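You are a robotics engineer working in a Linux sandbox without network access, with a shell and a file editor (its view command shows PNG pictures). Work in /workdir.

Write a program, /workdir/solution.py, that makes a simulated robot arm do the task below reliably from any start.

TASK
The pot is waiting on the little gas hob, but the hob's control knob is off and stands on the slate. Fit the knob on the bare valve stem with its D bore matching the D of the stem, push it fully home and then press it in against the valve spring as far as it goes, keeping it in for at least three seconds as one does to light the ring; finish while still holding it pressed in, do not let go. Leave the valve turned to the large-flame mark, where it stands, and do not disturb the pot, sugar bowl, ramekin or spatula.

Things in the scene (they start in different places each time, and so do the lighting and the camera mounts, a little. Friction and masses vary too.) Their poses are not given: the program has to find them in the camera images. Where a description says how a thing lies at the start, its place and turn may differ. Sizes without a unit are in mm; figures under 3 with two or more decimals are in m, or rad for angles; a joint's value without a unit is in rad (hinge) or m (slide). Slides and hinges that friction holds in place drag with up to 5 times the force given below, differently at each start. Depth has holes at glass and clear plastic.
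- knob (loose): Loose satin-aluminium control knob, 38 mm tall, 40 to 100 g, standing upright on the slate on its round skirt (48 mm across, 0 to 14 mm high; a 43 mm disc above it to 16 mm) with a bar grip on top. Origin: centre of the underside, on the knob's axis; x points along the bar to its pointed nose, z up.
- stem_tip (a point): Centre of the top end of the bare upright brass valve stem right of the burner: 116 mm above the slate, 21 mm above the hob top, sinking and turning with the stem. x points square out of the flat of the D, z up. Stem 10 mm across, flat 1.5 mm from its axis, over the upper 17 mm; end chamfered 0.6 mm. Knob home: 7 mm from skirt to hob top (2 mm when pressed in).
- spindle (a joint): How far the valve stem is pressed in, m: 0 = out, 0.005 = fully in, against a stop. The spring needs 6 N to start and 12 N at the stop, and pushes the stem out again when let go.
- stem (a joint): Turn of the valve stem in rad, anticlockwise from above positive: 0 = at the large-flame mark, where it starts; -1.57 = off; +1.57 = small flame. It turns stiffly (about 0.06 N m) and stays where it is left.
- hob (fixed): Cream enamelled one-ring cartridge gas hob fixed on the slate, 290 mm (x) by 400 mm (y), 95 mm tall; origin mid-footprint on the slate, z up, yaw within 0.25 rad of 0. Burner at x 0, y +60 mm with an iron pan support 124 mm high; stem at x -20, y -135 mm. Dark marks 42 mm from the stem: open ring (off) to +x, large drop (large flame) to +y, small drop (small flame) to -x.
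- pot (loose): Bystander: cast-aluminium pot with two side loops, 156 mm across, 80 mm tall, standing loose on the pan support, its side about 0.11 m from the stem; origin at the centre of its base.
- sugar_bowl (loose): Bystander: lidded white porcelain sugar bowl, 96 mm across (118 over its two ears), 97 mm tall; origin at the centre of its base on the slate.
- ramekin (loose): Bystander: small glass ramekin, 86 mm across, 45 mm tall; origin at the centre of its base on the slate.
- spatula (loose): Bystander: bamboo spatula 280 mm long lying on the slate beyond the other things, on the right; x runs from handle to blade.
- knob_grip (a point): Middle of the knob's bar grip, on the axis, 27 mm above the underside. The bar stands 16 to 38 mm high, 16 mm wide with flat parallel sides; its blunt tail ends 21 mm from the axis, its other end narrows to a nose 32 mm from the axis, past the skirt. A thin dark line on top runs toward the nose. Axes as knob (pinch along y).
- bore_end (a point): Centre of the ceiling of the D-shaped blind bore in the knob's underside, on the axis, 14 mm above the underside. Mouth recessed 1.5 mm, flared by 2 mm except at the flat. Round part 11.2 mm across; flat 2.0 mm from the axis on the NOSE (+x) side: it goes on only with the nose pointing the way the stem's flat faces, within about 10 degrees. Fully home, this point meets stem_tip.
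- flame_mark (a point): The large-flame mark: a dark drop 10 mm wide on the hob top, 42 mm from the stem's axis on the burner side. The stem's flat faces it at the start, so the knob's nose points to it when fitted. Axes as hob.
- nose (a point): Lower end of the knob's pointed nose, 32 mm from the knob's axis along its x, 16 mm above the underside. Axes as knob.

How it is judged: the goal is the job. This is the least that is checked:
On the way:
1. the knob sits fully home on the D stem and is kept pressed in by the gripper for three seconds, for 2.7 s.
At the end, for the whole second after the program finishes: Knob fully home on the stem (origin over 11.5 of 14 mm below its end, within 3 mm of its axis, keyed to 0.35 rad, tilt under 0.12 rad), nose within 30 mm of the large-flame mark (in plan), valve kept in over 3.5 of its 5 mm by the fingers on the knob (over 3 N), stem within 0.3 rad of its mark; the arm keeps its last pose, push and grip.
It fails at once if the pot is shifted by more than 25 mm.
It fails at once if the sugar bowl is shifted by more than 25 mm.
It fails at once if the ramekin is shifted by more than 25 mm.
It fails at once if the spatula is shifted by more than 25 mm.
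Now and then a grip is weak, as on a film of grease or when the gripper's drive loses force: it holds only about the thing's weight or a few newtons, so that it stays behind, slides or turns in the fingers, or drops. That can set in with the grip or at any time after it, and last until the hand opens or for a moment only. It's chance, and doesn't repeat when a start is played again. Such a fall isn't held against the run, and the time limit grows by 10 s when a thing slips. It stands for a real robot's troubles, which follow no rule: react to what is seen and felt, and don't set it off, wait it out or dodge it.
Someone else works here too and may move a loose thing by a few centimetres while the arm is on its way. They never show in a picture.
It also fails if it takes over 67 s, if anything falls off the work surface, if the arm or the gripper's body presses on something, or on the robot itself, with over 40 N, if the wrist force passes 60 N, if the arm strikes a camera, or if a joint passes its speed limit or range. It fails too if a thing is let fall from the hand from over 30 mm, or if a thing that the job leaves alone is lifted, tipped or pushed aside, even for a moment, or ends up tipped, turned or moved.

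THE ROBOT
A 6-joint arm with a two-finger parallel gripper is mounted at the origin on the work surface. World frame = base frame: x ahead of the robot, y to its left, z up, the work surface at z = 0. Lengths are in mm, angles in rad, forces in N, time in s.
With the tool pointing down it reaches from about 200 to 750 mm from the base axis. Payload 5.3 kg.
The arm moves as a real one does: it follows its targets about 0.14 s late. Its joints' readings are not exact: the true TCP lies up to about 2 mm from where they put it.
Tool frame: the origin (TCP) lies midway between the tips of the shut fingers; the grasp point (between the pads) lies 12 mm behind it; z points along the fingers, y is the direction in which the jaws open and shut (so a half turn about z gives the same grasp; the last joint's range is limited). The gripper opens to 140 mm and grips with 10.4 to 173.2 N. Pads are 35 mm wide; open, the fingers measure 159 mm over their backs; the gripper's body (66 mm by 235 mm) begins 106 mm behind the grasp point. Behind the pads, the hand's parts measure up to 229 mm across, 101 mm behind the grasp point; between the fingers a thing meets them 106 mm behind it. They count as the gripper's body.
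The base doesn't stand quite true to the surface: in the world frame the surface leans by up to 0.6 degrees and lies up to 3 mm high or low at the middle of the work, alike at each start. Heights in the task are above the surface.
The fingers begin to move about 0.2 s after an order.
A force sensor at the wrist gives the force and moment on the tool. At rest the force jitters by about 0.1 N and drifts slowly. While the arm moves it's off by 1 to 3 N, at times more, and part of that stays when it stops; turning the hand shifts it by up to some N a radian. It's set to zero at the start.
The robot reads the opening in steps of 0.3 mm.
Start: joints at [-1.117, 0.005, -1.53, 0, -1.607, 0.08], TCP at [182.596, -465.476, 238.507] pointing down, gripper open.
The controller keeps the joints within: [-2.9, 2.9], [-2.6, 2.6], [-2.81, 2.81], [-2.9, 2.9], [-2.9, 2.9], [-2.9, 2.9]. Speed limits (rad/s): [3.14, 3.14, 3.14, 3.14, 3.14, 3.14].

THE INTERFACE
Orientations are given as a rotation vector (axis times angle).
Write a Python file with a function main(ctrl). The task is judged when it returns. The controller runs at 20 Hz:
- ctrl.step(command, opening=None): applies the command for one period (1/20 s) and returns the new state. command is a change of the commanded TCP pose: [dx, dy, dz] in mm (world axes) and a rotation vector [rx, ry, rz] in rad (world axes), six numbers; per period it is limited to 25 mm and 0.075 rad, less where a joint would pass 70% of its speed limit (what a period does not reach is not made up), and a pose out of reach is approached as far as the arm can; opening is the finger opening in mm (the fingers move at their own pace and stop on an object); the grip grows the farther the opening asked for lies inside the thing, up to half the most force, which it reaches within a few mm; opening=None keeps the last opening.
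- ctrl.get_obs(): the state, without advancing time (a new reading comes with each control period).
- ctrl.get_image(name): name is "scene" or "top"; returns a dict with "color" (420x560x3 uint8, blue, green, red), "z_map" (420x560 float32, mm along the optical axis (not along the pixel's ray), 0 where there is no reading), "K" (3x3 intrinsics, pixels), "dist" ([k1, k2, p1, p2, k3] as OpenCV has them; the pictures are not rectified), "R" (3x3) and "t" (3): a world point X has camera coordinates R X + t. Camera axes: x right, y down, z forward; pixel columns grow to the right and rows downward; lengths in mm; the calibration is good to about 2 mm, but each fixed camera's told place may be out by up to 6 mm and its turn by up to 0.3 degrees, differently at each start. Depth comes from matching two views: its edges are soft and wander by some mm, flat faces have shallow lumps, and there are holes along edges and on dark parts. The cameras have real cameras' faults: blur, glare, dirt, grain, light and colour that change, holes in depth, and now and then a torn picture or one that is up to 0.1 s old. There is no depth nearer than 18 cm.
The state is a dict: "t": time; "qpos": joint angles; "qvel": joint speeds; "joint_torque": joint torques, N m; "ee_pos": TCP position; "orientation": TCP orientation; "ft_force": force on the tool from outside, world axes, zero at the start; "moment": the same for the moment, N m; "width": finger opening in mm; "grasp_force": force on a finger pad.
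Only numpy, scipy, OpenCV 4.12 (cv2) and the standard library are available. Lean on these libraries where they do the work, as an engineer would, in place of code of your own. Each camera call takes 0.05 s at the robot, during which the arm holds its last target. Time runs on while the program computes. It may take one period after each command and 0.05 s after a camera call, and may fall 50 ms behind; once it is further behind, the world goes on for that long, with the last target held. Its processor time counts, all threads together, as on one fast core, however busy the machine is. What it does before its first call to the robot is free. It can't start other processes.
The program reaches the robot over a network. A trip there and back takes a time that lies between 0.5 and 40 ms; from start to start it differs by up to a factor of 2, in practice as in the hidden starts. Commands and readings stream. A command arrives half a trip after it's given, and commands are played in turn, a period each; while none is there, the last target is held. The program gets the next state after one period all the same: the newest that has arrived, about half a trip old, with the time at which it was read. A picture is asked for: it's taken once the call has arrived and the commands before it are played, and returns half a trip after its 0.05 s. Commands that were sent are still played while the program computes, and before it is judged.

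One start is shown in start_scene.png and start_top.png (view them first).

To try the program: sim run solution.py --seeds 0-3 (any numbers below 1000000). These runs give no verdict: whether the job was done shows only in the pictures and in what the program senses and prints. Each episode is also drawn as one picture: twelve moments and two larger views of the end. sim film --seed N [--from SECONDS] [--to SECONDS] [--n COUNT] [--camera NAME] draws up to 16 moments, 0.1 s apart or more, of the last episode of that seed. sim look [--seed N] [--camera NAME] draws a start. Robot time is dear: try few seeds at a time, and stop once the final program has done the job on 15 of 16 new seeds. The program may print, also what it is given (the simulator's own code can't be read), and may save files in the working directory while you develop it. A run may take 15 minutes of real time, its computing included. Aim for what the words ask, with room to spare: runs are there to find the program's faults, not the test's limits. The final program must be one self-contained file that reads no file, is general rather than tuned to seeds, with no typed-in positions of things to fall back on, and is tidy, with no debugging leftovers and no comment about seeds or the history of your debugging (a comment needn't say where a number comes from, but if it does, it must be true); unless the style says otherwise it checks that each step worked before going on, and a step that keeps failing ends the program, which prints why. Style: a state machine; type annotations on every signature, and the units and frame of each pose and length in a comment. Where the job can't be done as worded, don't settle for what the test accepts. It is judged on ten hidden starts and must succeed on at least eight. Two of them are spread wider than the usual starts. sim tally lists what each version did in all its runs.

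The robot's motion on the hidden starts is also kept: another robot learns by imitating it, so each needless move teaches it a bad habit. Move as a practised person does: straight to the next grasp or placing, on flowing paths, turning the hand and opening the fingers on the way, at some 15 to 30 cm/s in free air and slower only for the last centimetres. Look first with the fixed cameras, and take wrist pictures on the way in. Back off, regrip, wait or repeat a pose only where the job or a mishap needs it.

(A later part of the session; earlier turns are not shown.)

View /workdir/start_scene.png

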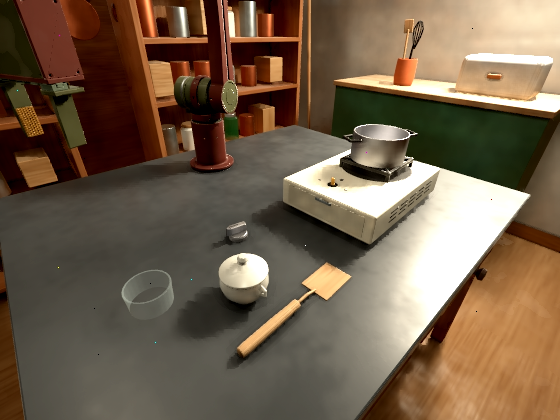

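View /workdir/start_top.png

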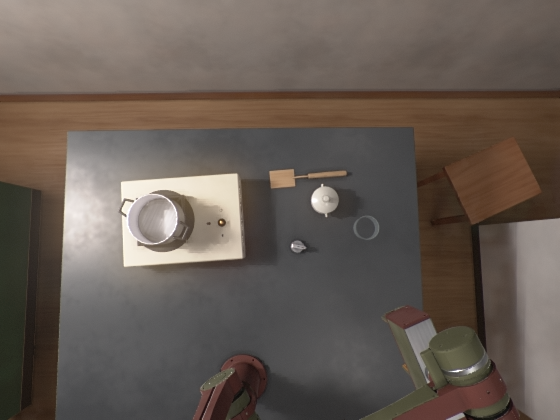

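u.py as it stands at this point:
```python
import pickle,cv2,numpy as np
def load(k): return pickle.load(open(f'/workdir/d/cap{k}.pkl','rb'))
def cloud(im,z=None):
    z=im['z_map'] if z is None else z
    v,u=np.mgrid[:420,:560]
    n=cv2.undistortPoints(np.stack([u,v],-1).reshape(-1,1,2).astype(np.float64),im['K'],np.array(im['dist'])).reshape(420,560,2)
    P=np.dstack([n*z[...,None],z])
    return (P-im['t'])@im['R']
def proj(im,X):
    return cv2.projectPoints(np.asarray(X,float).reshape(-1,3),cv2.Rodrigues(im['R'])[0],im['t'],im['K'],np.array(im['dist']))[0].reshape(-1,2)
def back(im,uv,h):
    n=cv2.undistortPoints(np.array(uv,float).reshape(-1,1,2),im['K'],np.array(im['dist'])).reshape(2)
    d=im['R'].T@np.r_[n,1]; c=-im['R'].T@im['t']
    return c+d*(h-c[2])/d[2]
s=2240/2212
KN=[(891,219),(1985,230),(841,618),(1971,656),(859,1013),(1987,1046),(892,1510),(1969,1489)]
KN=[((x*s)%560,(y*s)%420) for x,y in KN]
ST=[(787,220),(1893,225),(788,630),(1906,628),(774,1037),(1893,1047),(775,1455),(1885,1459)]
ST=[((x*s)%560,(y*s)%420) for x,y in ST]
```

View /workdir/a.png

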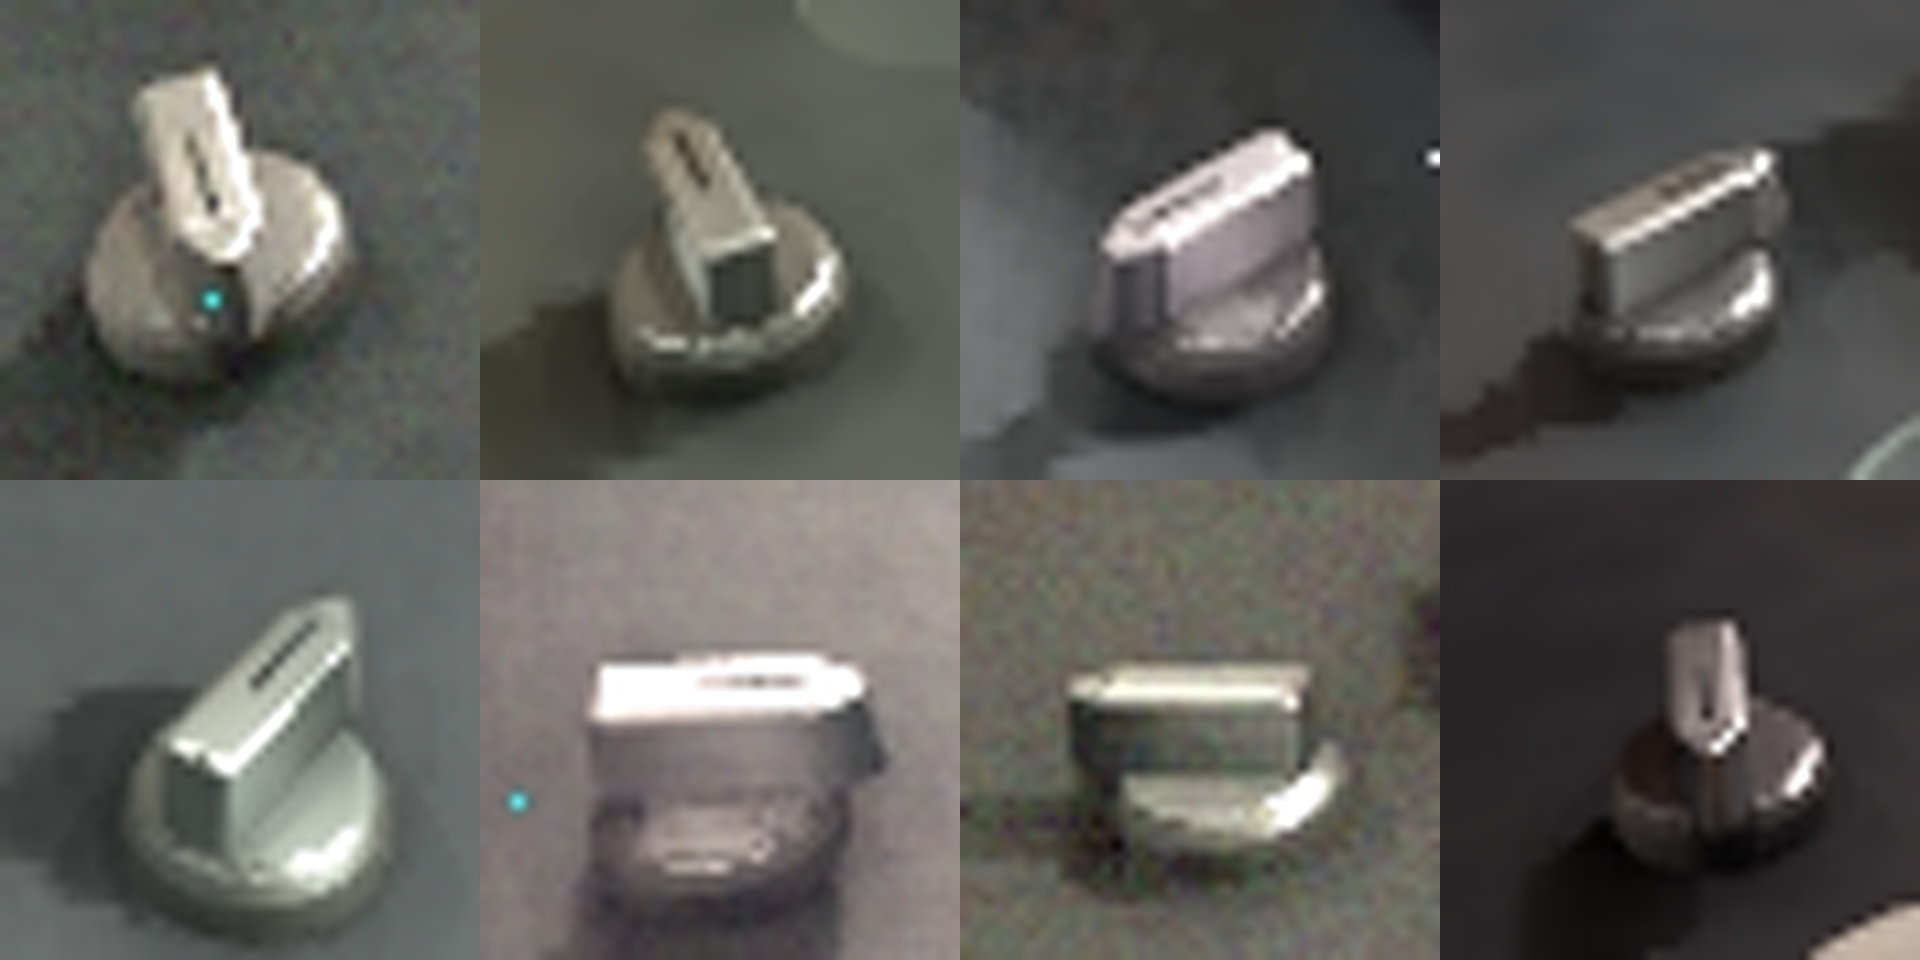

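```bash
cd /workdir; cat > solution.py <<'E'
"""Fit the hob's control knob on its valve stem, press it in and keep it there.

Units: mm, rad, N, s. Unless a comment says otherwise, positions, yaws and forces are in
the SLATE frame: the world frame tipped (by under a degree) so that z = 0 is the slate.
A pose is [x, y, z, yaw]. The hand always points down; its yaw is that of the tool's x axis.
"""
from __future__ import annotations

from collections import deque
from dataclasses import dataclass
from enum import Enum, auto
from typing import Any, Callable

import cv2
import numpy as np
from scipy import ndimage
from scipy.optimize import approx_fprime, least_squares
from scipy.spatial.transform import Rotation

Array = np.ndarray
Window = tuple[slice, slice]  # rows and columns of a picture

PERIOD = 0.05  # s

# The knob, mm in its own frame (origin under its axis, x toward the nose).
SKIRT_RADIUS, SKIRT_TOP = 24.0, 14.0
DISC_RADIUS, DISC_TOP = 21.5, 16.0
BAR_WIDTH = 16.0
BORE_MOUTH, BORE_END = 1.5, 14.0
# The bar as half-spaces: rows [a, b, c, d] with a x + b y + c z <= d.
BAR_FACES = np.array([[0, 0, 1, 38], [0, 1, 0, 8], [0, -1, 0, 8], [-1, 0, 0, 21],
                      [0.55, 1, 0.06, 20.4], [0.55, -1, 0.06, 20.4], [1, 0, 0.15, 34.4],
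                      [0, 0, -1, -16]], np.float32)

# The hob, mm in its own frame (origin mid-footprint on the slate).
HOB_SIZE = np.array([290.0, 400.0])
HOB_TOP, STEM_TIP = 95.0, 116.0
STEM_ON_HOB = np.array([-20.0, -135.0])
FREE_SPOT_ON_HOB = np.array([65.0, -135.0])  # bare enamel, where the knob can be set down
STEM_RADIUS, COLLAR_RADIUS, STEM_TRAVEL = 5.0, 13.0, 5.0

REACH = (200.0, 780.0)  # mm from the base axis: where things are looked for
WRIST_RANGE = 2.7  # rad: the part of the last joint's range that is used
OPEN, SHUT = 38.0, 8.0  # mm: finger openings asked for
TRAVEL_HEIGHT = 125.0  # mm: the hand's or the knob's lowest point clears all but the pot
HOVER_HEIGHT = 130.0  # mm: the knob's underside when it is sighted over the stem
SPEED, TURN_SPEED, RAMP = 280.0, 1.2, 0.5  # mm/s, rad/s, s
PRESS_FORCE = 20.0  # N: well above the spring's 12 N at the stop
HOLD_TIME = 3.4  # s
MAX_VISITS = 5  # of any one state


def wrap(angle: float) -> float:
    """The same angle in -pi..pi (rad)."""
    return (angle + np.pi) % (2 * np.pi) - np.pi


def heading(yaw: float) -> Array:
    """Unit vector in plan at a yaw (rad)."""
    return np.array([np.cos(yaw), np.sin(yaw)])


def turn(yaw: float) -> Array:
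    """Matrix of a turn about z (rad)."""
    c, s = np.cos(yaw), np.sin(yaw)
    return np.array([[c, -s, 0], [s, c, 0], [0, 0, 1]])


# --------------------------------------------------------------------------- cameras

class Camera:
    """A fixed camera whose told pose is levelled on the slate that it sees."""

    def __init__(self, frame: dict[str, Any]) -> None:
        self.matrix, self.dist = frame["K"], np.asarray(frame["dist"], float)
        rows, cols = frame["z_map"].shape
        x, y = cv2.initInverseRectificationMap(self.matrix, self.dist, None, np.eye(3),
                                               (cols, rows), cv2.CV_32FC1)
        rays = np.dstack([x, y, np.ones_like(x)])  # camera frame, per mm of depth
        centre = -frame["R"].T @ frame["t"]  # mm, world

        depth = frame["z_map"][::4, ::4]
        points = (rays[::4, ::4] * depth[..., None])[depth > 0] @ frame["R"] + centre  # mm, world
        points = points[within_reach(points) & (np.abs(points[:, 2]) < 30)]
        design = np.c_[points[:, :2], np.ones(len(points))]
        inliers = np.ones(len(points), bool)
        for _ in range(4):
            # The slate in the world frame: z = plane . [x, y, 1], mm.
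            self.plane = np.linalg.lstsq(design[inliers], points[inliers, 2], rcond=None)[0]
            error = points[:, 2] - design @ self.plane
            inliers = np.abs(error) < 2.5 * error[inliers].std()
        self.middle = points[inliers].mean(axis=0)  # mm, world: middle of the slate seen

        self.rotation = frame["R"] @ lean_of(self.plane).as_matrix()  # slate to camera axes
        self.centre = centre - [0, 0, self.plane @ [*centre[:2], 1]]  # mm
        self.rays = rays @ self.rotation.astype(np.float32)  # per mm of depth

    def project(self, points: Array) -> Array:
        """Pixels (column, row) of points (mm)."""
        return cv2.projectPoints(np.reshape(points, (-1, 3)).astype(float),
                                 cv2.Rodrigues(self.rotation)[0], -self.rotation @ self.centre,
                                 self.matrix, self.dist)[0].reshape(-1, 2)

    def window(self, point: Array, radius: float) -> Window:
        """The part of the picture within a radius (mm) of a point (mm)."""
        half = radius * self.matrix[0, 0] / (self.rotation[2] @ (point - self.centre))
        size = np.array(self.rays.shape[1::-1])
        pixel = self.project(point)[0]
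        low = np.clip(np.round(pixel - half), 0, size - 4).astype(int)
        high = np.clip(np.round(pixel + half), low + 4, size).astype(int)
        return slice(low[1], high[1]), slice(low[0], high[0])


def lean_of(plane: Array) -> Rotation:
    """The small turn that takes the z axis to the normal of z = plane . [x, y, 1]."""
    return Rotation.from_rotvec([plane[1], -plane[0], 0.0])


def within_reach(points: Array) -> Array:
    """Which points (mm) lie ahead of the base and within the arm's reach in plan."""
    radius = np.hypot(points[..., 0], points[..., 1])
    return (radius > REACH[0]) & (radius < REACH[1]) & (points[..., 0] > 100)


class View:
    """Several frames of one camera merged, which evens out grain, holes and torn frames."""

    def __init__(self, camera: Camera, frames: list[dict[str, Any]]) -> None:
        self.camera, self.frames = camera, frames
        depths = np.array([frame["z_map"] for frame in frames])
        self.depth = depths.sum(axis=0) / np.maximum((depths > 0).sum(axis=0), 1).astype(np.float32)

    def colour(self, window: Window) -> Array:
        """Blue, green and red in a window."""
        return np.median([frame["color"][window] for frame in self.frames], axis=0).astype(np.float32)

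    def points(self, window: Window = (slice(None), slice(None))) -> Array:
        """The point (mm) seen at each pixel of a window; NaN at holes."""
        depth = np.where(self.depth[window] > 0, self.depth[window], np.nan)
        return self.camera.centre.astype(np.float32) + self.camera.rays[window] * depth[..., None]


# --------------------------------------------------------------------------- shape models

def cast_cylinder(origin: Array, rays: Array, radius: float, low: float, high: float) -> tuple[Array, Array]:
    """Depth (mm, inf if missed) at which falling rays (3 x N) meet a cylinder on the z axis
    between two heights (mm), and whether they meet its top."""
    slope = rays[0] ** 2 + rays[1] ** 2 + 1e-9
    nearest = -(origin[0] * rays[0] + origin[1] * rays[1]) / slope
    miss = (origin[0] + nearest * rays[0]) ** 2 + (origin[1] + nearest * rays[1]) ** 2
    half = np.sqrt(np.maximum(radius ** 2 - miss, 0) / slope)
    top, bottom = (high - origin[2]) / rays[2], (low - origin[2]) / rays[2]
    enter = np.maximum(nearest - half, top)
    return np.where(enter < np.minimum(nearest + half, bottom), enter, np.inf), enter == top


def cast_knob(centre: Array, rays: Array, pose: Array) -> tuple[Array, Array]:
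    """Depth (mm, inf if missed) and face number (0 if missed) of rays (3 x N) from a camera
    centre (mm) on the knob at a pose."""
    axes = turn(pose[3]).astype(np.float32)
    origin, rays = ((centre - pose[:3]) @ axes).astype(np.float32), axes.T @ rays  # knob frame
    rate = BAR_FACES[:, :3] @ rays
    crossing = (BAR_FACES[:, 3] - BAR_FACES[:, :3] @ origin)[:, None] / np.where(rate == 0, 1e-9, rate)
    entries = np.where(rate < 0, crossing, -np.inf)
    enter = entries.max(axis=0)
    bar = np.where(enter < np.where(rate >= 0, crossing, np.inf).min(axis=0), enter, np.inf)
    skirt, _ = cast_cylinder(origin, rays, SKIRT_RADIUS, 0, SKIRT_TOP - 2)
    disc, _ = cast_cylinder(origin, rays, DISC_RADIUS, 0, DISC_TOP)
    depth = np.minimum(bar, np.minimum(skirt, disc))
    hit = np.isfinite(depth)
    x, y, z = origin[:, None] + rays * np.where(hit, depth, 0)
    face = np.where(depth == bar, 1 + entries.argmax(axis=0), np.where(z > SKIRT_TOP - 2.1, 8 + (y > 0), 10))
    face[(face == 1) & (np.abs(y) < 1.3) & (x > 1) & (x < 22)] = 11  # the dark line
    return depth, face * hit


class Patch:
    """A window of a view, against which rendered shapes are compared."""

    FINE = 2  # rays per pixel, each way

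    def __init__(self, view: View, point: Array, radius: float) -> None:
        """The window lies within a radius (mm) of a point (mm)."""
        self.view, self.centre = view, view.camera.centre
        self.window = view.camera.window(point, radius)
        self.depth = view.depth[self.window]
        fine = cv2.resize(view.camera.rays[self.window], None, fx=self.FINE, fy=self.FINE)
        self.rays = np.ascontiguousarray(fine.reshape(-1, 3).T)

    def blurred(self, values: Array, sigma: float) -> Array:
        """Values per ray as the camera would see them, blurred by sigma pixels."""
        rows, cols = self.depth.shape
        fine = values.astype(np.float32).reshape(rows * self.FINE, cols * self.FINE, -1)
        return cv2.GaussianBlur(cv2.resize(fine, (cols, rows), interpolation=cv2.INTER_AREA), (0, 0), sigma)

    def floor(self, height: float) -> Array:
        """Depth (mm) per ray of a level surface at a height (mm)."""
        return (height - self.centre[2]) / self.rays[2]

    def shading_error(self, face: Array, shade: Array, valid: Array) -> Array:
        """What is left of a picture's shades when each face gets the shade that suits it best."""
        cover = self.blurred(np.eye(12, dtype=np.float32)[face], 0.6)[valid]
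        shade = shade[valid] - shade[valid].mean()
        return cover @ np.linalg.solve(cover.T @ cover + 0.3 * np.eye(12), cover.T @ shade) - shade


def refine(error: Callable[[Array], Array], start: Array, steps: list[float]) -> tuple[Array, float]:
    """Robust least squares on a rendered shape; steps are the finite differences to use."""
    result = least_squares(error, start, lambda p: approx_fprime(p, error, np.array(steps)),
                           loss="soft_l1", x_scale=steps, max_nfev=7, ftol=2e-3)
    return result.x, result.cost


# --------------------------------------------------------------------------- the hob

@dataclass
class Hob:
    centre: Array  # mm, in plan
    yaw: float  # rad

    def place(self, spot: Array) -> Array:
        """Plan position (mm) of a spot given in the hob's frame (mm)."""
        return self.centre + turn(self.yaw)[:2, :2] @ spot

    def covers(self, points: Array, margin: float) -> Array:
        """Which points (mm) lie over the footprint, grown by a margin (mm)."""
        local = (points[..., :2] - self.centre) @ turn(self.yaw)[:2, :2]
        return (np.abs(local) < HOB_SIZE / 2 + margin).all(axis=-1)


def find_hob(top: View) -> Hob | None:
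    """The hob, from the outline of the largest level area at its height."""
    points = top.points()
    level = ndimage.binary_opening(np.abs(points[..., 2] - HOB_TOP) < 12, iterations=2)
    labels, count = ndimage.label(level)
    if count == 0:
        return None
    plan = points[labels == 1 + np.bincount(labels.ravel())[1:].argmax()][:, :2]
    centre, size, degrees = cv2.minAreaRect(np.ascontiguousarray(plan))
    if np.abs(np.sort(size) - HOB_SIZE).max() > 35:
        return None
    yaw = np.radians(degrees) + (np.pi / 2 if size[0] > size[1] else 0)
    return Hob(np.array(centre), wrap(2 * yaw) / 2)


def find_stem(view: View, hob: Hob) -> Array | None:
    """Plan position (mm) of the stem in one view, from the dark collar round its foot."""
    camera, expected = view.camera, np.r_[hob.place(STEM_ON_HOB), HOB_TOP]
    window = camera.window(expected, 45)
    blue = np.log(view.colour(window)[..., 0] + 10)
    darkness = ndimage.gaussian_filter(blue, 5) - ndimage.gaussian_filter(blue, 2)
    rays = camera.rays[window]
    spots = camera.centre + rays * ((HOB_TOP - camera.centre[2]) / rays[..., 2:])
    darkness[np.linalg.norm(spots - expected, axis=-1) > 28] = 0
    if darkness.max() < 0.02:
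        return None
    start = spots.reshape(-1, 3)[darkness.argmax()]
    patch = Patch(view, start + [0, 0, 5], 24)
    shade = view.colour(patch.window)[..., 0]

    def error(plan: Array) -> Array:
        origin = patch.centre - [*plan, 0]
        stem, tip = cast_cylinder(origin, patch.rays, STEM_RADIUS, HOB_TOP, STEM_TIP)
        collar, _ = cast_cylinder(origin, patch.rays, COLLAR_RADIUS, HOB_TOP - 0.3, HOB_TOP + 0.7)
        face = np.where(np.isfinite(stem), 2 + tip, np.isfinite(collar))
        return patch.shading_error(face, shade, np.ones(shade.shape, bool)) / 20

    return refine(error, refine(error, start[:2], [1.5, 1.5])[0], [0.7, 0.7])[0]


# --------------------------------------------------------------------------- the knob

@dataclass
class Sighting:
    """The knob standing on a level surface, as one camera sees it."""
    poses: list[Array]  # the best pose, and the best with the nose the other way
    lead: float  # by how much the first fits better
    quality: float  # share of the relief round it that the first explains


def knob_candidates(view: View, hob: Hob, hand: Array) -> list[Array]:
    """Feet (mm) of free-standing things of the knob's height, on the slate or on the hob.
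    The fingers, at the hand's position (mm), are left out."""
    points = view.points()
    points = points[points[..., 2] > 21]
    fingers = (np.linalg.norm(points[:, :2] - hand[:2], axis=1) < 60) & (points[:, 2] > hand[2] - 12)
    points = points[within_reach(points) & ~fingers & (points[:, 2] < HOB_TOP + 60)]
    cell, feet = 6.0, []  # mm
    bins = [np.arange(-REACH[1], REACH[1], cell)] * 2
    for floor, here in ((0.0, ~hob.covers(points, 12)), (HOB_TOP, hob.covers(points, 0))):
        plan, height = points[here, :2], points[here, 2] - floor
        fitting = (height > 21) & (height < 47)
        count, taller = (ndimage.uniform_filter(np.histogram2d(*plan[which].T, bins)[0], size) * size ** 2
                         for which, size in ((fitting, 7), ((height >= 47) & (height < 90), 11)))
        score = count - 3 * taller
        for _ in range(3):
            i, j = np.unravel_index(score.argmax(), score.shape)
            if score[i, j] < 10:
                break
            near = fitting & (np.linalg.norm(plan - [bins[0][i], bins[1][j]] - cell / 2, axis=1) < 35)
            feet.append(np.r_[np.median(plan[near], axis=0), floor])
            score[max(i - 9, 0):i + 10, max(j - 9, 0):j + 10] = 0
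    return feet


def fit_knob(view: View, foot: Array) -> Sighting | None:
    """Fit the knob's shape to depth and shading near a foot (mm); None if it is no knob."""
    patch = Patch(view, foot + [0, 0, 18], 48)
    seen = view.points(patch.window) - foot
    others = (seen[..., 2] > 52) | ((seen[..., 2] > 12) & (np.hypot(seen[..., 0], seen[..., 1]) > 62))
    clear = ~ndimage.binary_dilation(others, iterations=2)
    valid = clear & (patch.depth > 0)
    if valid.mean() < 0.3:
        return None
    floor, shade = patch.floor(foot[2]), view.colour(patch.window).mean(axis=2)

    def relief_error(depth: Array) -> Array:
        error = (patch.blurred(depth, 1.2) - patch.depth)[valid]
        return (error - np.median(error)) / 5

    def depth_error(p: Array) -> Array:
        return relief_error(np.minimum(cast_knob(patch.centre, patch.rays, np.insert(p, 2, foot[2]))[0], floor))

    def shade_error(p: Array) -> Array:
        face = cast_knob(patch.centre, patch.rays, np.insert(p, 2, foot[2]))[1]
        return patch.shading_error(face, shade, clear) / 16

    steps = [1.5, 1.5, 0.08]
    starts = [np.r_[foot[:2], yaw] for yaw in np.arange(8) * np.pi / 4]
    first, first_cost = refine(depth_error, min(starts, key=lambda p: np.abs(depth_error(p)).sum()), steps)
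    quality = 1 - np.sum(depth_error(first) ** 2) / np.sum(relief_error(floor) ** 2)
    if quality < 0.55:
        return None
    flipped = first + np.r_[3 * heading(first[2]), np.pi]
    fits = []
    for by_depth, depth_cost in ((first, first_cost), refine(depth_error, flipped, steps)):
        by_shade, shade_cost = refine(shade_error, by_depth, steps)
        fits.append((depth_cost + shade_cost, np.insert((by_depth + by_shade) / 2, 2, foot[2])))
    fits.sort(key=lambda fit: fit[0])
    return Sighting([fits[0][1], fits[1][1]], fits[1][0] - fits[0][0], quality)


def find_knob(view: View, hob: Hob, hand: Array) -> Sighting | None:
    """The most knob-like thing in a view; the hand's position is in mm."""
    sightings = [fit_knob(view, foot) for foot in knob_candidates(view, hob, hand)]
    return max(filter(None, sightings), key=lambda s: s.quality, default=None)


def knob_is_gone(view: View, pose: Array) -> bool:
    """Whether the camera sees through the place where the knob should stand (a pose)."""
    patch = Patch(view, pose[:3] + [0, 0, 18], 40)
    floor = patch.floor(pose[2])
    knob = patch.blurred(np.minimum(cast_knob(patch.centre, patch.rays, pose)[0], floor), 1.2)
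    relief = patch.blurred(floor, 1.2) - knob
    solid = relief > 18
    return bool(np.mean((patch.depth - knob > 0.6 * relief)[solid]) > 0.22)


def sight_held_knob(view: View, pose: Array) -> tuple[Array, float]:
    """Plan position (mm) of the held knob, near a pose whose height is trusted, from the
    outline of its skirt against the bright hob; and the outline's strength (0..1)."""
    camera = view.camera
    window = camera.window(pose[:3], 70)
    shade = cv2.GaussianBlur(view.colour(window).mean(axis=2), (0, 0), 0.5)
    toward = camera.centre[:2] - pose[:2]
    angles = np.arctan2(toward[1], toward[0]) + np.r_[[-np.pi / 2] * 4, np.linspace(-1.5, 1.5, 21), [np.pi / 2] * 4]
    heights = np.r_[10, 7.5, 5, 2.5, np.zeros(21), 2.5, 5, 7.5, 10]
    outline = camera.project(pose[:3] + np.c_[SKIRT_RADIUS * heading(angles).T, heights])
    outline -= [window[1].start, window[0].start]
    along = np.gradient(outline, axis=0)
    outward = along[:, ::-1] * [-1, 1] / np.linalg.norm(along, axis=1)[:, None]
    origin, *moved = camera.project(pose[:3] + np.array([[0, 0, 0], [1, 0, 0], [0, 1, 0]]))
    shifts = np.mgrid[-16:16.1:0.4, -16:16.1:0.4].reshape(2, -1).T  # mm
    pixels = outline + (shifts @ (np.array(moved) - origin))[:, None]

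    def sample(offset: float) -> Array:
        return cv2.remap(shade, (pixels + offset * outward).astype(np.float32), None, cv2.INTER_CUBIC)

    strength = np.tanh((sample(0.6) - sample(-0.6)) / 40).mean(axis=1)
    return pose[:2] + shifts[strength.argmax()], float(strength.max())


# --------------------------------------------------------------------------- the arm

@dataclass
class Stroke:
    """A change of pose with eased ends. Strokes that overlap in time add up to a flowing path."""
    change: Array  # mm and rad
    start: float  # s on the arm's path clock
    cruise: float  # s that the change would take at full speed
    ramp: float  # s

    @property
    def end(self) -> float:
        return self.start + self.cruise + self.ramp

    def share(self, clock: float) -> float:
        """How much of the change (0..1) is made at a time (s)."""
        u = np.maximum([clock - self.start, clock - self.start - self.cruise], 0) / self.ramp
        way = np.where(u < 1, u ** 3 - u ** 4 / 2, u - 0.5)
        return float((way[0] - way[1]) * self.ramp / self.cruise)


class Arm:
    """Commands and readings in the slate frame."""

    def __init__(self, ctrl: Any, lean: Rotation, pivot: Array, level: float) -> None:
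        """The slate frame is the world frame leant about a pivot (mm, in plan) and raised
        there by a level (mm)."""
        self.ctrl, self.lean = ctrl, lean
        self.origin = np.r_[pivot, level] - lean.apply(np.r_[pivot, 0])  # mm, world
        self.strokes: list[Stroke] = []
        self.clock = 0.0  # s of path played
        self.forces: deque[Array] = deque(maxlen=4)  # N, the latest raw readings
        self.zero = np.zeros(3)  # N
        self.read(ctrl.get_obs())
        self.target = self.pose.copy()  # the commanded pose
        self.attitude = Rotation.from_rotvec(self.obs["orientation"])  # commanded, world

    def read(self, obs: dict[str, Any]) -> None:
        self.obs = obs
        x_axis = (self.lean.inv() * Rotation.from_rotvec(obs["orientation"])).apply([1, 0, 0])
        rough_yaw = obs["qpos"][0] - obs["qpos"][5]  # rad: tells the whole turns apart
        yaw = rough_yaw + wrap(np.arctan2(x_axis[1], x_axis[0]) - rough_yaw)
        self.pose = np.r_[self.lean.inv().apply(obs["ee_pos"] - self.origin), yaw]  # of the TCP
        self.forces.append(self.lean.inv().apply(obs["ft_force"]))

    @property
    def force(self) -> Array:
        """Force on the tool (N) since the last tare."""
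        return self.forces[-1] - self.zero

    @property
    def holding(self) -> bool:
        """Whether the fingers are as far apart as the knob's bar is wide."""
        return abs(self.obs["width"] - BAR_WIDTH) < 2.5

    def tare(self) -> None:
        self.zero = np.mean(self.forces, axis=0)

    def add(self, change: Array, cruise: float, delay: float = 0.0, ramp: float = RAMP) -> float:
        """Plan a stroke (mm and rad) after a delay (s); returns the time (s) until it ends."""
        self.strokes.append(Stroke(np.asarray(change, float), self.clock + delay, max(cruise, PERIOD), ramp))
        return self.strokes[-1].end - self.clock

    def halt(self) -> None:
        self.strokes.clear()

    def step(self, nudge: Array | tuple[float, float, float] = (0, 0, 0), opening: float | None = None) -> None:
        """Play one period of the planned strokes plus a nudge (mm); the opening is in mm."""
        change = np.r_[nudge, 0.0]
        for stroke in self.strokes:
            change += stroke.change * (stroke.share(self.clock + PERIOD) - stroke.share(self.clock))
        self.clock += PERIOD
        self.strokes = [stroke for stroke in self.strokes if stroke.end > self.clock]
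        self.target = self.target + change
        attitude = self.lean * Rotation.from_euler("xz", [np.pi, self.target[3]])
        command = np.r_[self.lean.apply(change[:3]), (attitude * self.attitude.inv()).as_rotvec()]
        self.attitude = attitude
        self.read(self.ctrl.step(command, opening))

    def play(self, until: Callable[[], bool] = lambda: False) -> bool:
        """Play the planned strokes out; True if a condition cut that short."""
        while self.strokes:
            self.step()
            if until():
                return True
        return False

    def settle(self) -> None:
        """Let the arm catch up with its target."""
        for _ in range(10):
            self.step()
            if np.linalg.norm((self.target - self.pose)[:3]) < 1.5:
                return

    def travel(self, goal: Array, height: float, down_speed: float = 170.0) -> None:
        """Plan one arc to a goal pose that crosses at a TCP height (mm) or above and comes
        straight down at a speed (mm/s)."""
        change = goal - self.target
        cruise = max(np.linalg.norm(change[:2]) / SPEED, abs(change[3]) / TURN_SPEED)
        height = max(height, goal[2])
        rise, delay = height - self.target[2], 0.0
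        if rise > 0:
            delay = max(self.add([0, 0, rise, 0], rise / SPEED, ramp=0.4) - 0.5, 0.0)
        else:
            cruise = max(cruise, np.hypot(np.linalg.norm(change[:2]), rise) / SPEED)
            self.add([0, 0, rise, 0], cruise)
        across = self.add(change * [1, 1, 0, 1], cruise, delay)
        drop = height - goal[2]
        self.add([0, 0, -drop, 0], drop / down_speed, max(across - RAMP + 0.05, delay))

    def feel_down(self, lowest: float, speed: float, force: float) -> bool:
        """Creep down (mm/s) on top of the planned strokes until the tool is pushed up by a
        force (N), and stop there; False if the TCP gets to a lowest height (mm) first."""
        while self.pose[2] > lowest:
            self.step((0, 0, -speed * PERIOD))
            if self.force[2] > force:
                self.halt()
                self.step((0, 0, self.pose[2] - self.target[2]))
                return True
        self.halt()
        return False


# --------------------------------------------------------------------------- the job

class State(Enum):
    SURVEY = auto()
    REACH = auto()
    GRASP = auto()
    CARRY = auto()
    ALIGN = auto()
    INSERT = auto()
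    SEARCH = auto()
    PRESS = auto()
    SET_DOWN = auto()
    FIND_AGAIN = auto()
    DONE = auto()
    FAILED = auto()


class Job:
    """The state machine. Each state's method does one step, checks it and names the next."""

    def __init__(self, ctrl: Any) -> None:
        self.ctrl = ctrl
        self.cameras: dict[str, Camera] = {}
        self.arm: Arm
        self.hob: Hob
        self.lookout: Array  # hand pose from which the arm hides nothing
        self.stem: Array  # mm, in plan: mean of the two cameras
        self.bias: dict[str, Array] = {}  # mm, in plan: each camera's offset from that mean
        self.knob: Array  # pose where the knob stands
        self.fitting_yaw = 0.0  # rad: the hand's yaw when the held knob's D matches the stem's
        self.grip_height = 0.0  # mm of the TCP above the held knob's underside
        self.trouble = ""

    def run(self) -> None:
        steps = {State.SURVEY: self.survey, State.REACH: self.reach, State.GRASP: self.grasp,
                 State.CARRY: self.carry, State.ALIGN: self.align, State.INSERT: self.insert,
                 State.SEARCH: self.search, State.PRESS: self.press, State.SET_DOWN: self.set_down,
                 State.FIND_AGAIN: self.find_again}
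        visits = dict.fromkeys(steps, 0)
        state = State.SURVEY
        while state in steps and visits[state] < MAX_VISITS:
            visits[state] += 1
            state = steps[state]()
        if state is State.DONE:
            print("Done: the knob is home and held pressed in.")
        else:
            print(f"Giving up at {state.name}: {self.trouble}.")

    def mishap(self, trouble: str, remedy: State) -> State:
        self.trouble = trouble
        print(f"{self.ctrl.get_obs()['t']:.1f} s: {trouble}; next {remedy.name}")
        return remedy

    def look(self, name: str, count: int) -> View:
        frames = [self.ctrl.get_image(name) for _ in range(count)]
        if name not in self.cameras:
            self.cameras[name] = Camera(frames[0])
        return View(self.cameras[name], frames)

    @property
    def underside(self) -> float:
        """Height (mm) of the held knob's underside."""
        return self.arm.pose[2] - self.grip_height

    @property
    def flat_yaw(self) -> float:
        """Yaw (rad) that the stem's flat faces: toward the large-flame mark."""
        return self.hob.yaw + np.pi / 2

    def locate_knob(self, views: dict[str, View], least_lead: float) -> bool:
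        """Set the knob's pose from the views, if they tell its nose by at least a lead."""
        found = {name: find_knob(view, self.hob, self.arm.pose) for name, view in views.items()}
        found = {name: sighting for name, sighting in found.items() if sighting}
        if not found:
            return False
        best = max(found.values(), key=lambda s: s.quality).poses[0]
        agreeing = {name: s for name, s in found.items() if np.linalg.norm((s.poses[0] - best)[:3]) < 30}
        vote = sum(s.lead * np.cos(s.poses[0][3] - best[3]) for s in agreeing.values())
        nose = best[3] + (np.pi if vote < 0 else 0)
        poses = {name: max(s.poses, key=lambda p: np.cos(p[3] - nose)) for name, s in agreeing.items()}
        plan = np.mean([pose[:2] - self.bias[name] for name, pose in poses.items()], axis=0)
        turns = [wrap(pose[3] - nose) for pose in poses.values()]
        weights = [2 if name == "scene" else 1 for name in poses]  # the scene camera is nearer
        self.knob = np.r_[plan, best[2], nose + np.average(turns, weights=weights)]
        return abs(vote) >= least_lead

    def choose_yaws(self) -> tuple[float, float]:
        """The hand's yaws (rad) for grasping and for fitting: least turning within the wrist's range."""
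        def allowed(yaw: float, plan: Array) -> bool:
            return abs(np.arctan2(plan[1], plan[0]) + 0.08 - yaw) < WRIST_RANGE

        start, knob_yaw = self.arm.target[3], wrap(self.knob[3])
        pairs = [(knob_yaw + half * np.pi, self.flat_yaw + (half + 2 * whole) * np.pi)
                 for half in range(-2, 3) for whole in range(-2, 2)]
        return min((pair for pair in pairs if allowed(pair[0], self.knob) and allowed(pair[1], self.stem)),
                   key=lambda pair: abs(pair[0] - start) + abs(pair[1] - pair[0]))

    def survey(self) -> State:
        """Find the slate, the hob, the stem and the knob before moving."""
        self.cameras.clear()
        views = {name: self.look(name, 3) for name in ("top", "scene")}
        plane = np.mean([camera.plane for camera in self.cameras.values()], axis=0)
        pivot = self.cameras["top"].middle[:2]
        # The cameras' heights are less sure than the base's, so they count for little here.
        self.arm = Arm(self.ctrl, lean_of(plane), pivot, 0.25 * plane @ [*pivot, 1])
        self.lookout = self.arm.target.copy()
        hob = find_hob(views["top"])
        if hob is None:
            return self.mishap("the hob is not seen", State.SURVEY)
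        stems = {name: find_stem(view, hob) for name, view in views.items()}
        if any(stem is None for stem in stems.values()):
            return self.mishap("the stem is not seen", State.SURVEY)
        self.hob, self.stem = hob, np.mean(list(stems.values()), axis=0)
        self.bias = {name: stem - self.stem for name, stem in stems.items()}
        if not self.locate_knob(views, least_lead=5):
            return self.mishap("the knob is not made out", State.SURVEY)
        return State.REACH

    def reach(self) -> State:
        """Swing over the knob and come down round its bar, with a glance to see that it is still there."""
        arm, floor = self.arm, self.knob[2]
        grasp_yaw, self.fitting_yaw = self.choose_yaws()
        arm.travel(np.r_[self.knob[:2], floor + DISC_TOP + 5, grasp_yaw], max(TRAVEL_HEIGHT, floor + 85))
        arm.step(opening=OPEN)
        arm.play(until=lambda: len(arm.strokes) == 1 and arm.target[2] < floor + 75)
        as_seen = self.knob + np.r_[self.bias["scene"], 0, 0]
        if knob_is_gone(self.look("scene", 1), as_seen) and knob_is_gone(self.look("scene", 1), as_seen):
            arm.halt()
            return self.mishap("the knob has been moved", State.FIND_AGAIN)
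        arm.tare()
        if arm.play(until=lambda: arm.force[2] > 6):
            arm.halt()
            return self.mishap("the fingers met something on the way down", State.FIND_AGAIN)
        return State.GRASP

    def grasp(self) -> State:
        """Rest the fingertips on the knob's disc, so that they can push on it, and pinch the bar."""
        arm, floor = self.arm, self.knob[2]
        arm.tare()
        touched = arm.feel_down(floor + DISC_TOP - 6, speed=8, force=2.5)
        if not touched or arm.pose[2] > floor + DISC_TOP + 7:
            return self.mishap("the fingertips did not land on the knob's disc", State.FIND_AGAIN)
        arm.step((0, 0, 0.6), opening=SHUT)
        for _ in range(20):
            arm.step()
            if arm.holding and arm.obs["grasp_force"] > 1:
                self.grip_height = arm.pose[2] - floor
                return State.CARRY
        return self.mishap("the fingers did not close on the bar", State.FIND_AGAIN)

    def carry(self) -> State:
        """Lift the knob over the other things to the stem, turning its nose to the mark."""
        arm = self.arm
        height = HOVER_HEIGHT + self.grip_height
        arm.travel(np.r_[self.stem, height, self.fitting_yaw], height)
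        if arm.play(until=lambda: arm.obs["width"] < BAR_WIDTH - 2.5):
            arm.halt()
            return self.mishap("the knob slipped out of the fingers", State.FIND_AGAIN)
        arm.settle()
        return State.ALIGN

    def align(self) -> State:
        """Compare knob and stem in one picture, so that the camera's errors cancel, and close the gap."""
        arm = self.arm
        view = self.look("scene", 3)
        arm.step()
        if not arm.holding:
            return self.mishap("the knob slipped out of the fingers", State.FIND_AGAIN)
        stem = self.stem + self.bias["scene"]
        knob, strength = sight_held_knob(view, np.r_[arm.pose[:2] + self.bias["scene"], self.underside, self.flat_yaw])
        # The bore's mouth is flared except at the flat, so aim a little toward the nose.
        goal = arm.pose[:2] + stem - knob + 0.8 * heading(self.flat_yaw)
        arm.add(np.r_[goal - arm.target[:2], 0, 0], 0.1, ramp=0.3)
        arm.add([0, 0, STEM_TIP + 2 + self.grip_height - arm.target[2], 0], 0.3, ramp=0.3)
        arm.tare()
        arm.play()
        return State.INSERT

    def yielding(self) -> Array:
        """Sideways nudge (mm) that lets the stem guide the knob."""
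        side = self.arm.force[:2]
        size = np.linalg.norm(side)
        return side / max(size, 1e-6) * np.clip(0.03 * (size - 1.0), 0, 0.3)

    def insert(self) -> State:
        """Lower the knob until the spring pushes back: on the bore's end, or on a miss."""
        arm = self.arm
        while arm.force[2] < 4.5:
            if not arm.holding:
                return self.mishap("the knob slipped out of the fingers", State.FIND_AGAIN)
            if self.underside < HOB_TOP - 3:
                return self.mishap("the knob met no stem", State.SET_DOWN)
            arm.step(np.r_[self.yielding(), -12 * PERIOD])
        if self.underside < STEM_TIP - BORE_END + 4:
            return State.PRESS
        return self.mishap("the stem is not in the bore yet", State.SEARCH)

    def search(self) -> State:
        """Slide the knob in a spiral on the sprung stem until that jumps into the bore."""
        arm = self.arm
        centre, height = arm.target[:2].copy(), arm.pose[2] - 3.0
        angle = 0.0
        for _ in range(6):
            arm.step(np.r_[self.yielding(), height - arm.target[2]])
        while (radius := 2.5 * angle / (2 * np.pi)) < 9:
            if arm.force[2] < 4:
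                arm.step(np.r_[arm.pose[:2] - arm.target[:2], 0])
                return State.INSERT
            angle += 10 * PERIOD / max(radius, 1.0)
            arm.step(np.r_[centre + radius * heading(angle) - arm.target[:2], 0])
        return self.mishap("the bore was not found", State.SET_DOWN)

    def press(self) -> State:
        """Push the valve in to its stop and keep it there."""
        arm = self.arm
        deadline, since = arm.obs["t"] + 3 * HOLD_TIME, arm.obs["t"]
        while arm.obs["t"] < deadline:
            shortfall = PRESS_FORCE - arm.force[2]
            arm.step(np.r_[0.3 * self.yielding(), -np.clip(0.025 * shortfall, -0.2, 0.35) * (abs(shortfall) > 2)])
            if arm.force[2] < 15 or self.underside > STEM_TIP - BORE_END - STEM_TRAVEL + 3:
                since = arm.obs["t"]
            elif arm.obs["t"] - since > HOLD_TIME:
                return State.DONE
        return self.mishap("the valve would not stay in", State.FAILED)

    def set_down(self) -> State:
        return State.FAILED

    def find_again(self) -> State:
        return State.FAILED


def main(ctrl: Any) -> None:
    Job(ctrl).run()
E
cat > t1.py <<'E'
from u import load
import solution as S, numpy as np, time, sys
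np.set_printoptions(precision=2,suppress=True,linewidth=200)
for k in range(8):
    d=load(k); t0=time.process_time()
    V={n:S.View(S.Camera(d[n][0]),d[n][:3]) for n in ('top','scene')}
    t1=time.process_time(); hob=S.find_hob(V['top']); st={n:S.find_stem(v,hob) for n,v in V.items()}
    t2=time.process_time()
    print(k,hob.centre,np.degrees(hob.yaw).round(1),hob.place(S.STEM_ON_HOB),st)
    for n,v in V.items():
        for f in S.knob_candidates(v,hob,np.array([182,-465,238])):
            s=S.fit_knob(v,f)
            print('   ',n,f,s and (s.poses[0][:2],round(np.degrees(S.wrap(s.poses[0][3]))),round(s.lead),round(float(s.quality),2)))
    print('  t',round(t1-t0,2),round(t2-t1,2),round(time.process_time()-t2,2))
E
OMP_NUM_THREADS=1 OPENBLAS_NUM_THREADS=1 python3 t1.py
```

```text
0 [575.59 135.31] -14.9 [521.49  10.01] {'top': array([524.32,   9.67]), 'scene': array([522.74,   1.28])}
    top [ 532.99 -353.36    0.  ] (array([ 529.56, -353.15]), -21, 72, 0.94)
    top [688.15 -69.78   0.  ] None
    top [703.99 -10.57   0.  ] None
    top [585.12 225.04  95.  ] None
    top [641.47 200.84  95.  ] None
    top [588.37 174.35  95.  ] None
    scene [ 537.7  -364.37    0.  ] (array([ 528.14, -361.51]), -18, 242, 0.96)
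    scene [521.31 140.86  95.  ] None
    scene [639.56  99.68  95.  ] (array([631.44, 128.9 ]), -148, 14, 0.62)
    scene [673.17 223.02  95.  ] None
  t 0.08 0.02 0.28
1 [550.56 138.42] -12.2 [502.39  10.73] {'top': array([502.97,  12.04]), 'scene': array([505.08,   5.44])}
    top [ 494.78 -318.44    0.  ] (array([ 495.84, -315.68]), 165, 42, 0.91)
    top [642.73 358.75   0.  ] None
    top [561.14 194.6   95.  ] None
    top [550.26 250.53  95.  ] None
    top [613.51 194.69  95.  ] None
    scene [ 505.29 -324.6     0.  ] (array([ 499.62, -322.1 ]), 168, 89, 0.98)
    scene [493.2  138.46  95.  ] None
    scene [642.66 229.97  95.  ] None
    scene [619.79 106.31  95.  ] (array([604.8 , 132.77]), 32, 9, 0.59)
  t 0.08 0.02 0.27
2 [587.88 157.03] -13.0 [538.03  29.99] {'top': array([538.75,  31.76]), 'scene': array([544.45,  25.79])}
    top [ 592.76 -150.21    0.  ] (array([ 593.13, -149.46]), -90, 37, 0.94)
    top [596.74 242.78  95.  ] None
    top [621.04 187.6   95.  ] None
    top [648.   238.73  95.  ] None
    scene [ 605.18 -164.86    0.  ] (array([ 600.77, -158.66]), -87, 107, 0.98)
    scene [683.17 253.97  95.  ] None
    scene [533.08 159.48  95.  ] None
  t 0.08 0.02 0.19
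3 [534.59 129.07] 1.4 [517.88  -6.38] {'top': array([522.23,  -3.56]), 'scene': array([525.78,  -7.48])}
    top [ 435.37 -231.24    0.  ] (array([ 434.9 , -234.52]), 92, 53, 0.93)
    top [692.27 235.79   0.  ] None
    top [524.71 177.22  95.  ] None
    top [536.73 239.65  95.  ] None
    top [577.43 184.36  95.  ] None
    scene [ 443.   -240.47    0.  ] (array([ 440.15, -242.31]), 93, 105, 0.97)
    scene [601.84 244.64  95.  ] None
    scene [610.6  120.77  95.  ] (array([571.37, 136.27]), 38, 96, 0.71)
  t 0.08 0.02 0.23
4 [562.36 203.66] 12.9 [573.04  67.6 ] {'top': array([571.02,  69.62]), 'scene': array([578.21,  60.25])}
    top [ 661.69 -228.78    0.  ] (array([ 663.85, -230.98]), 107, 35, 0.88)
    top [542.44 291.49  95.  ] None
    top [555.2  238.88  95.  ] None
    top [625.87 215.69  95.  ] None
    scene [ 677.49 -248.86    0.  ] (array([ 674.38, -245.47]), 106, 100, 0.97)
    scene [616.94 317.67  95.  ] None
    scene [639.61 198.11  95.  ] (array([614.28, 216.68]), -124, 27, 0.77)
  t 0.08 0.02 0.25
5 [559.06 144.77] -4.2 [529.29  11.58] {'top': array([531.33,  11.79]), 'scene': array([540.68,   2.98])}
    top [ 541.66 -314.81    0.  ] (array([ 540.99, -316.03]), 41, 74, 0.92)
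    top [561.48 231.45  95.  ] None
    top [580.71 180.48  95.  ] None
    top [614.35 228.73  95.  ] None
    scene [ 557.42 -324.79    0.  ] (array([ 553.1 , -326.06]), 50, 336, 0.95)
    scene [507.34 141.05  95.  ] None
    scene [637.65 118.47  95.  ] (array([627.77, 147.46]), -137, 26, 0.59)
  t 0.08 0.02 0.26
6 [578.79 188.31] -6.5 [543.59  56.45] {'top': array([544.15,  57.22]), 'scene': array([552.07,  49.19])}
    top [ 347.45 -353.96    0.  ] (array([ 348.7 , -350.17]), -137, 8, 0.92)
    top [585.15 272.42  95.  ] None
    top [573.88 222.06  95.  ] None
    top [634.41 249.71  95.  ] None
    scene [ 361.38 -363.01    0.  ] (array([ 362.  , -359.04]), -133, 206, 0.97)
    scene [663.41 286.05  95.  ] None
    scene [655.38 162.85  95.  ] (array([618.59, 179.52]), 32, 323, 0.65)
  t 0.08 0.02 0.25
7 [562.05 195.24] -8.1 [523.13  64.43] {'top': array([523.49,  66.13]), 'scene': array([538.64,  60.63])}
    top [ 431.56 -231.32    0.  ] (array([ 431.97, -228.99]), -33, 74, 0.9)
    top [559.73 437.78   0.  ] None
    top [579.15 273.59  95.  ] None
    top [568.   323.41  95.  ] None
    scene [ 457.02 -239.61    0.  ] (array([ 447.06, -233.02]), -33, 76, 0.96)
    scene [ 686.15 -363.69    0.  ] None
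    scene [661.06 296.38  95.  ] None
    scene [637.75 169.9   95.  ] (array([623.76, 206.28]), -143, 106, 0.63)
    scene [523.14 197.05  95.  ] None
  t 0.08 0.02 0.27
```

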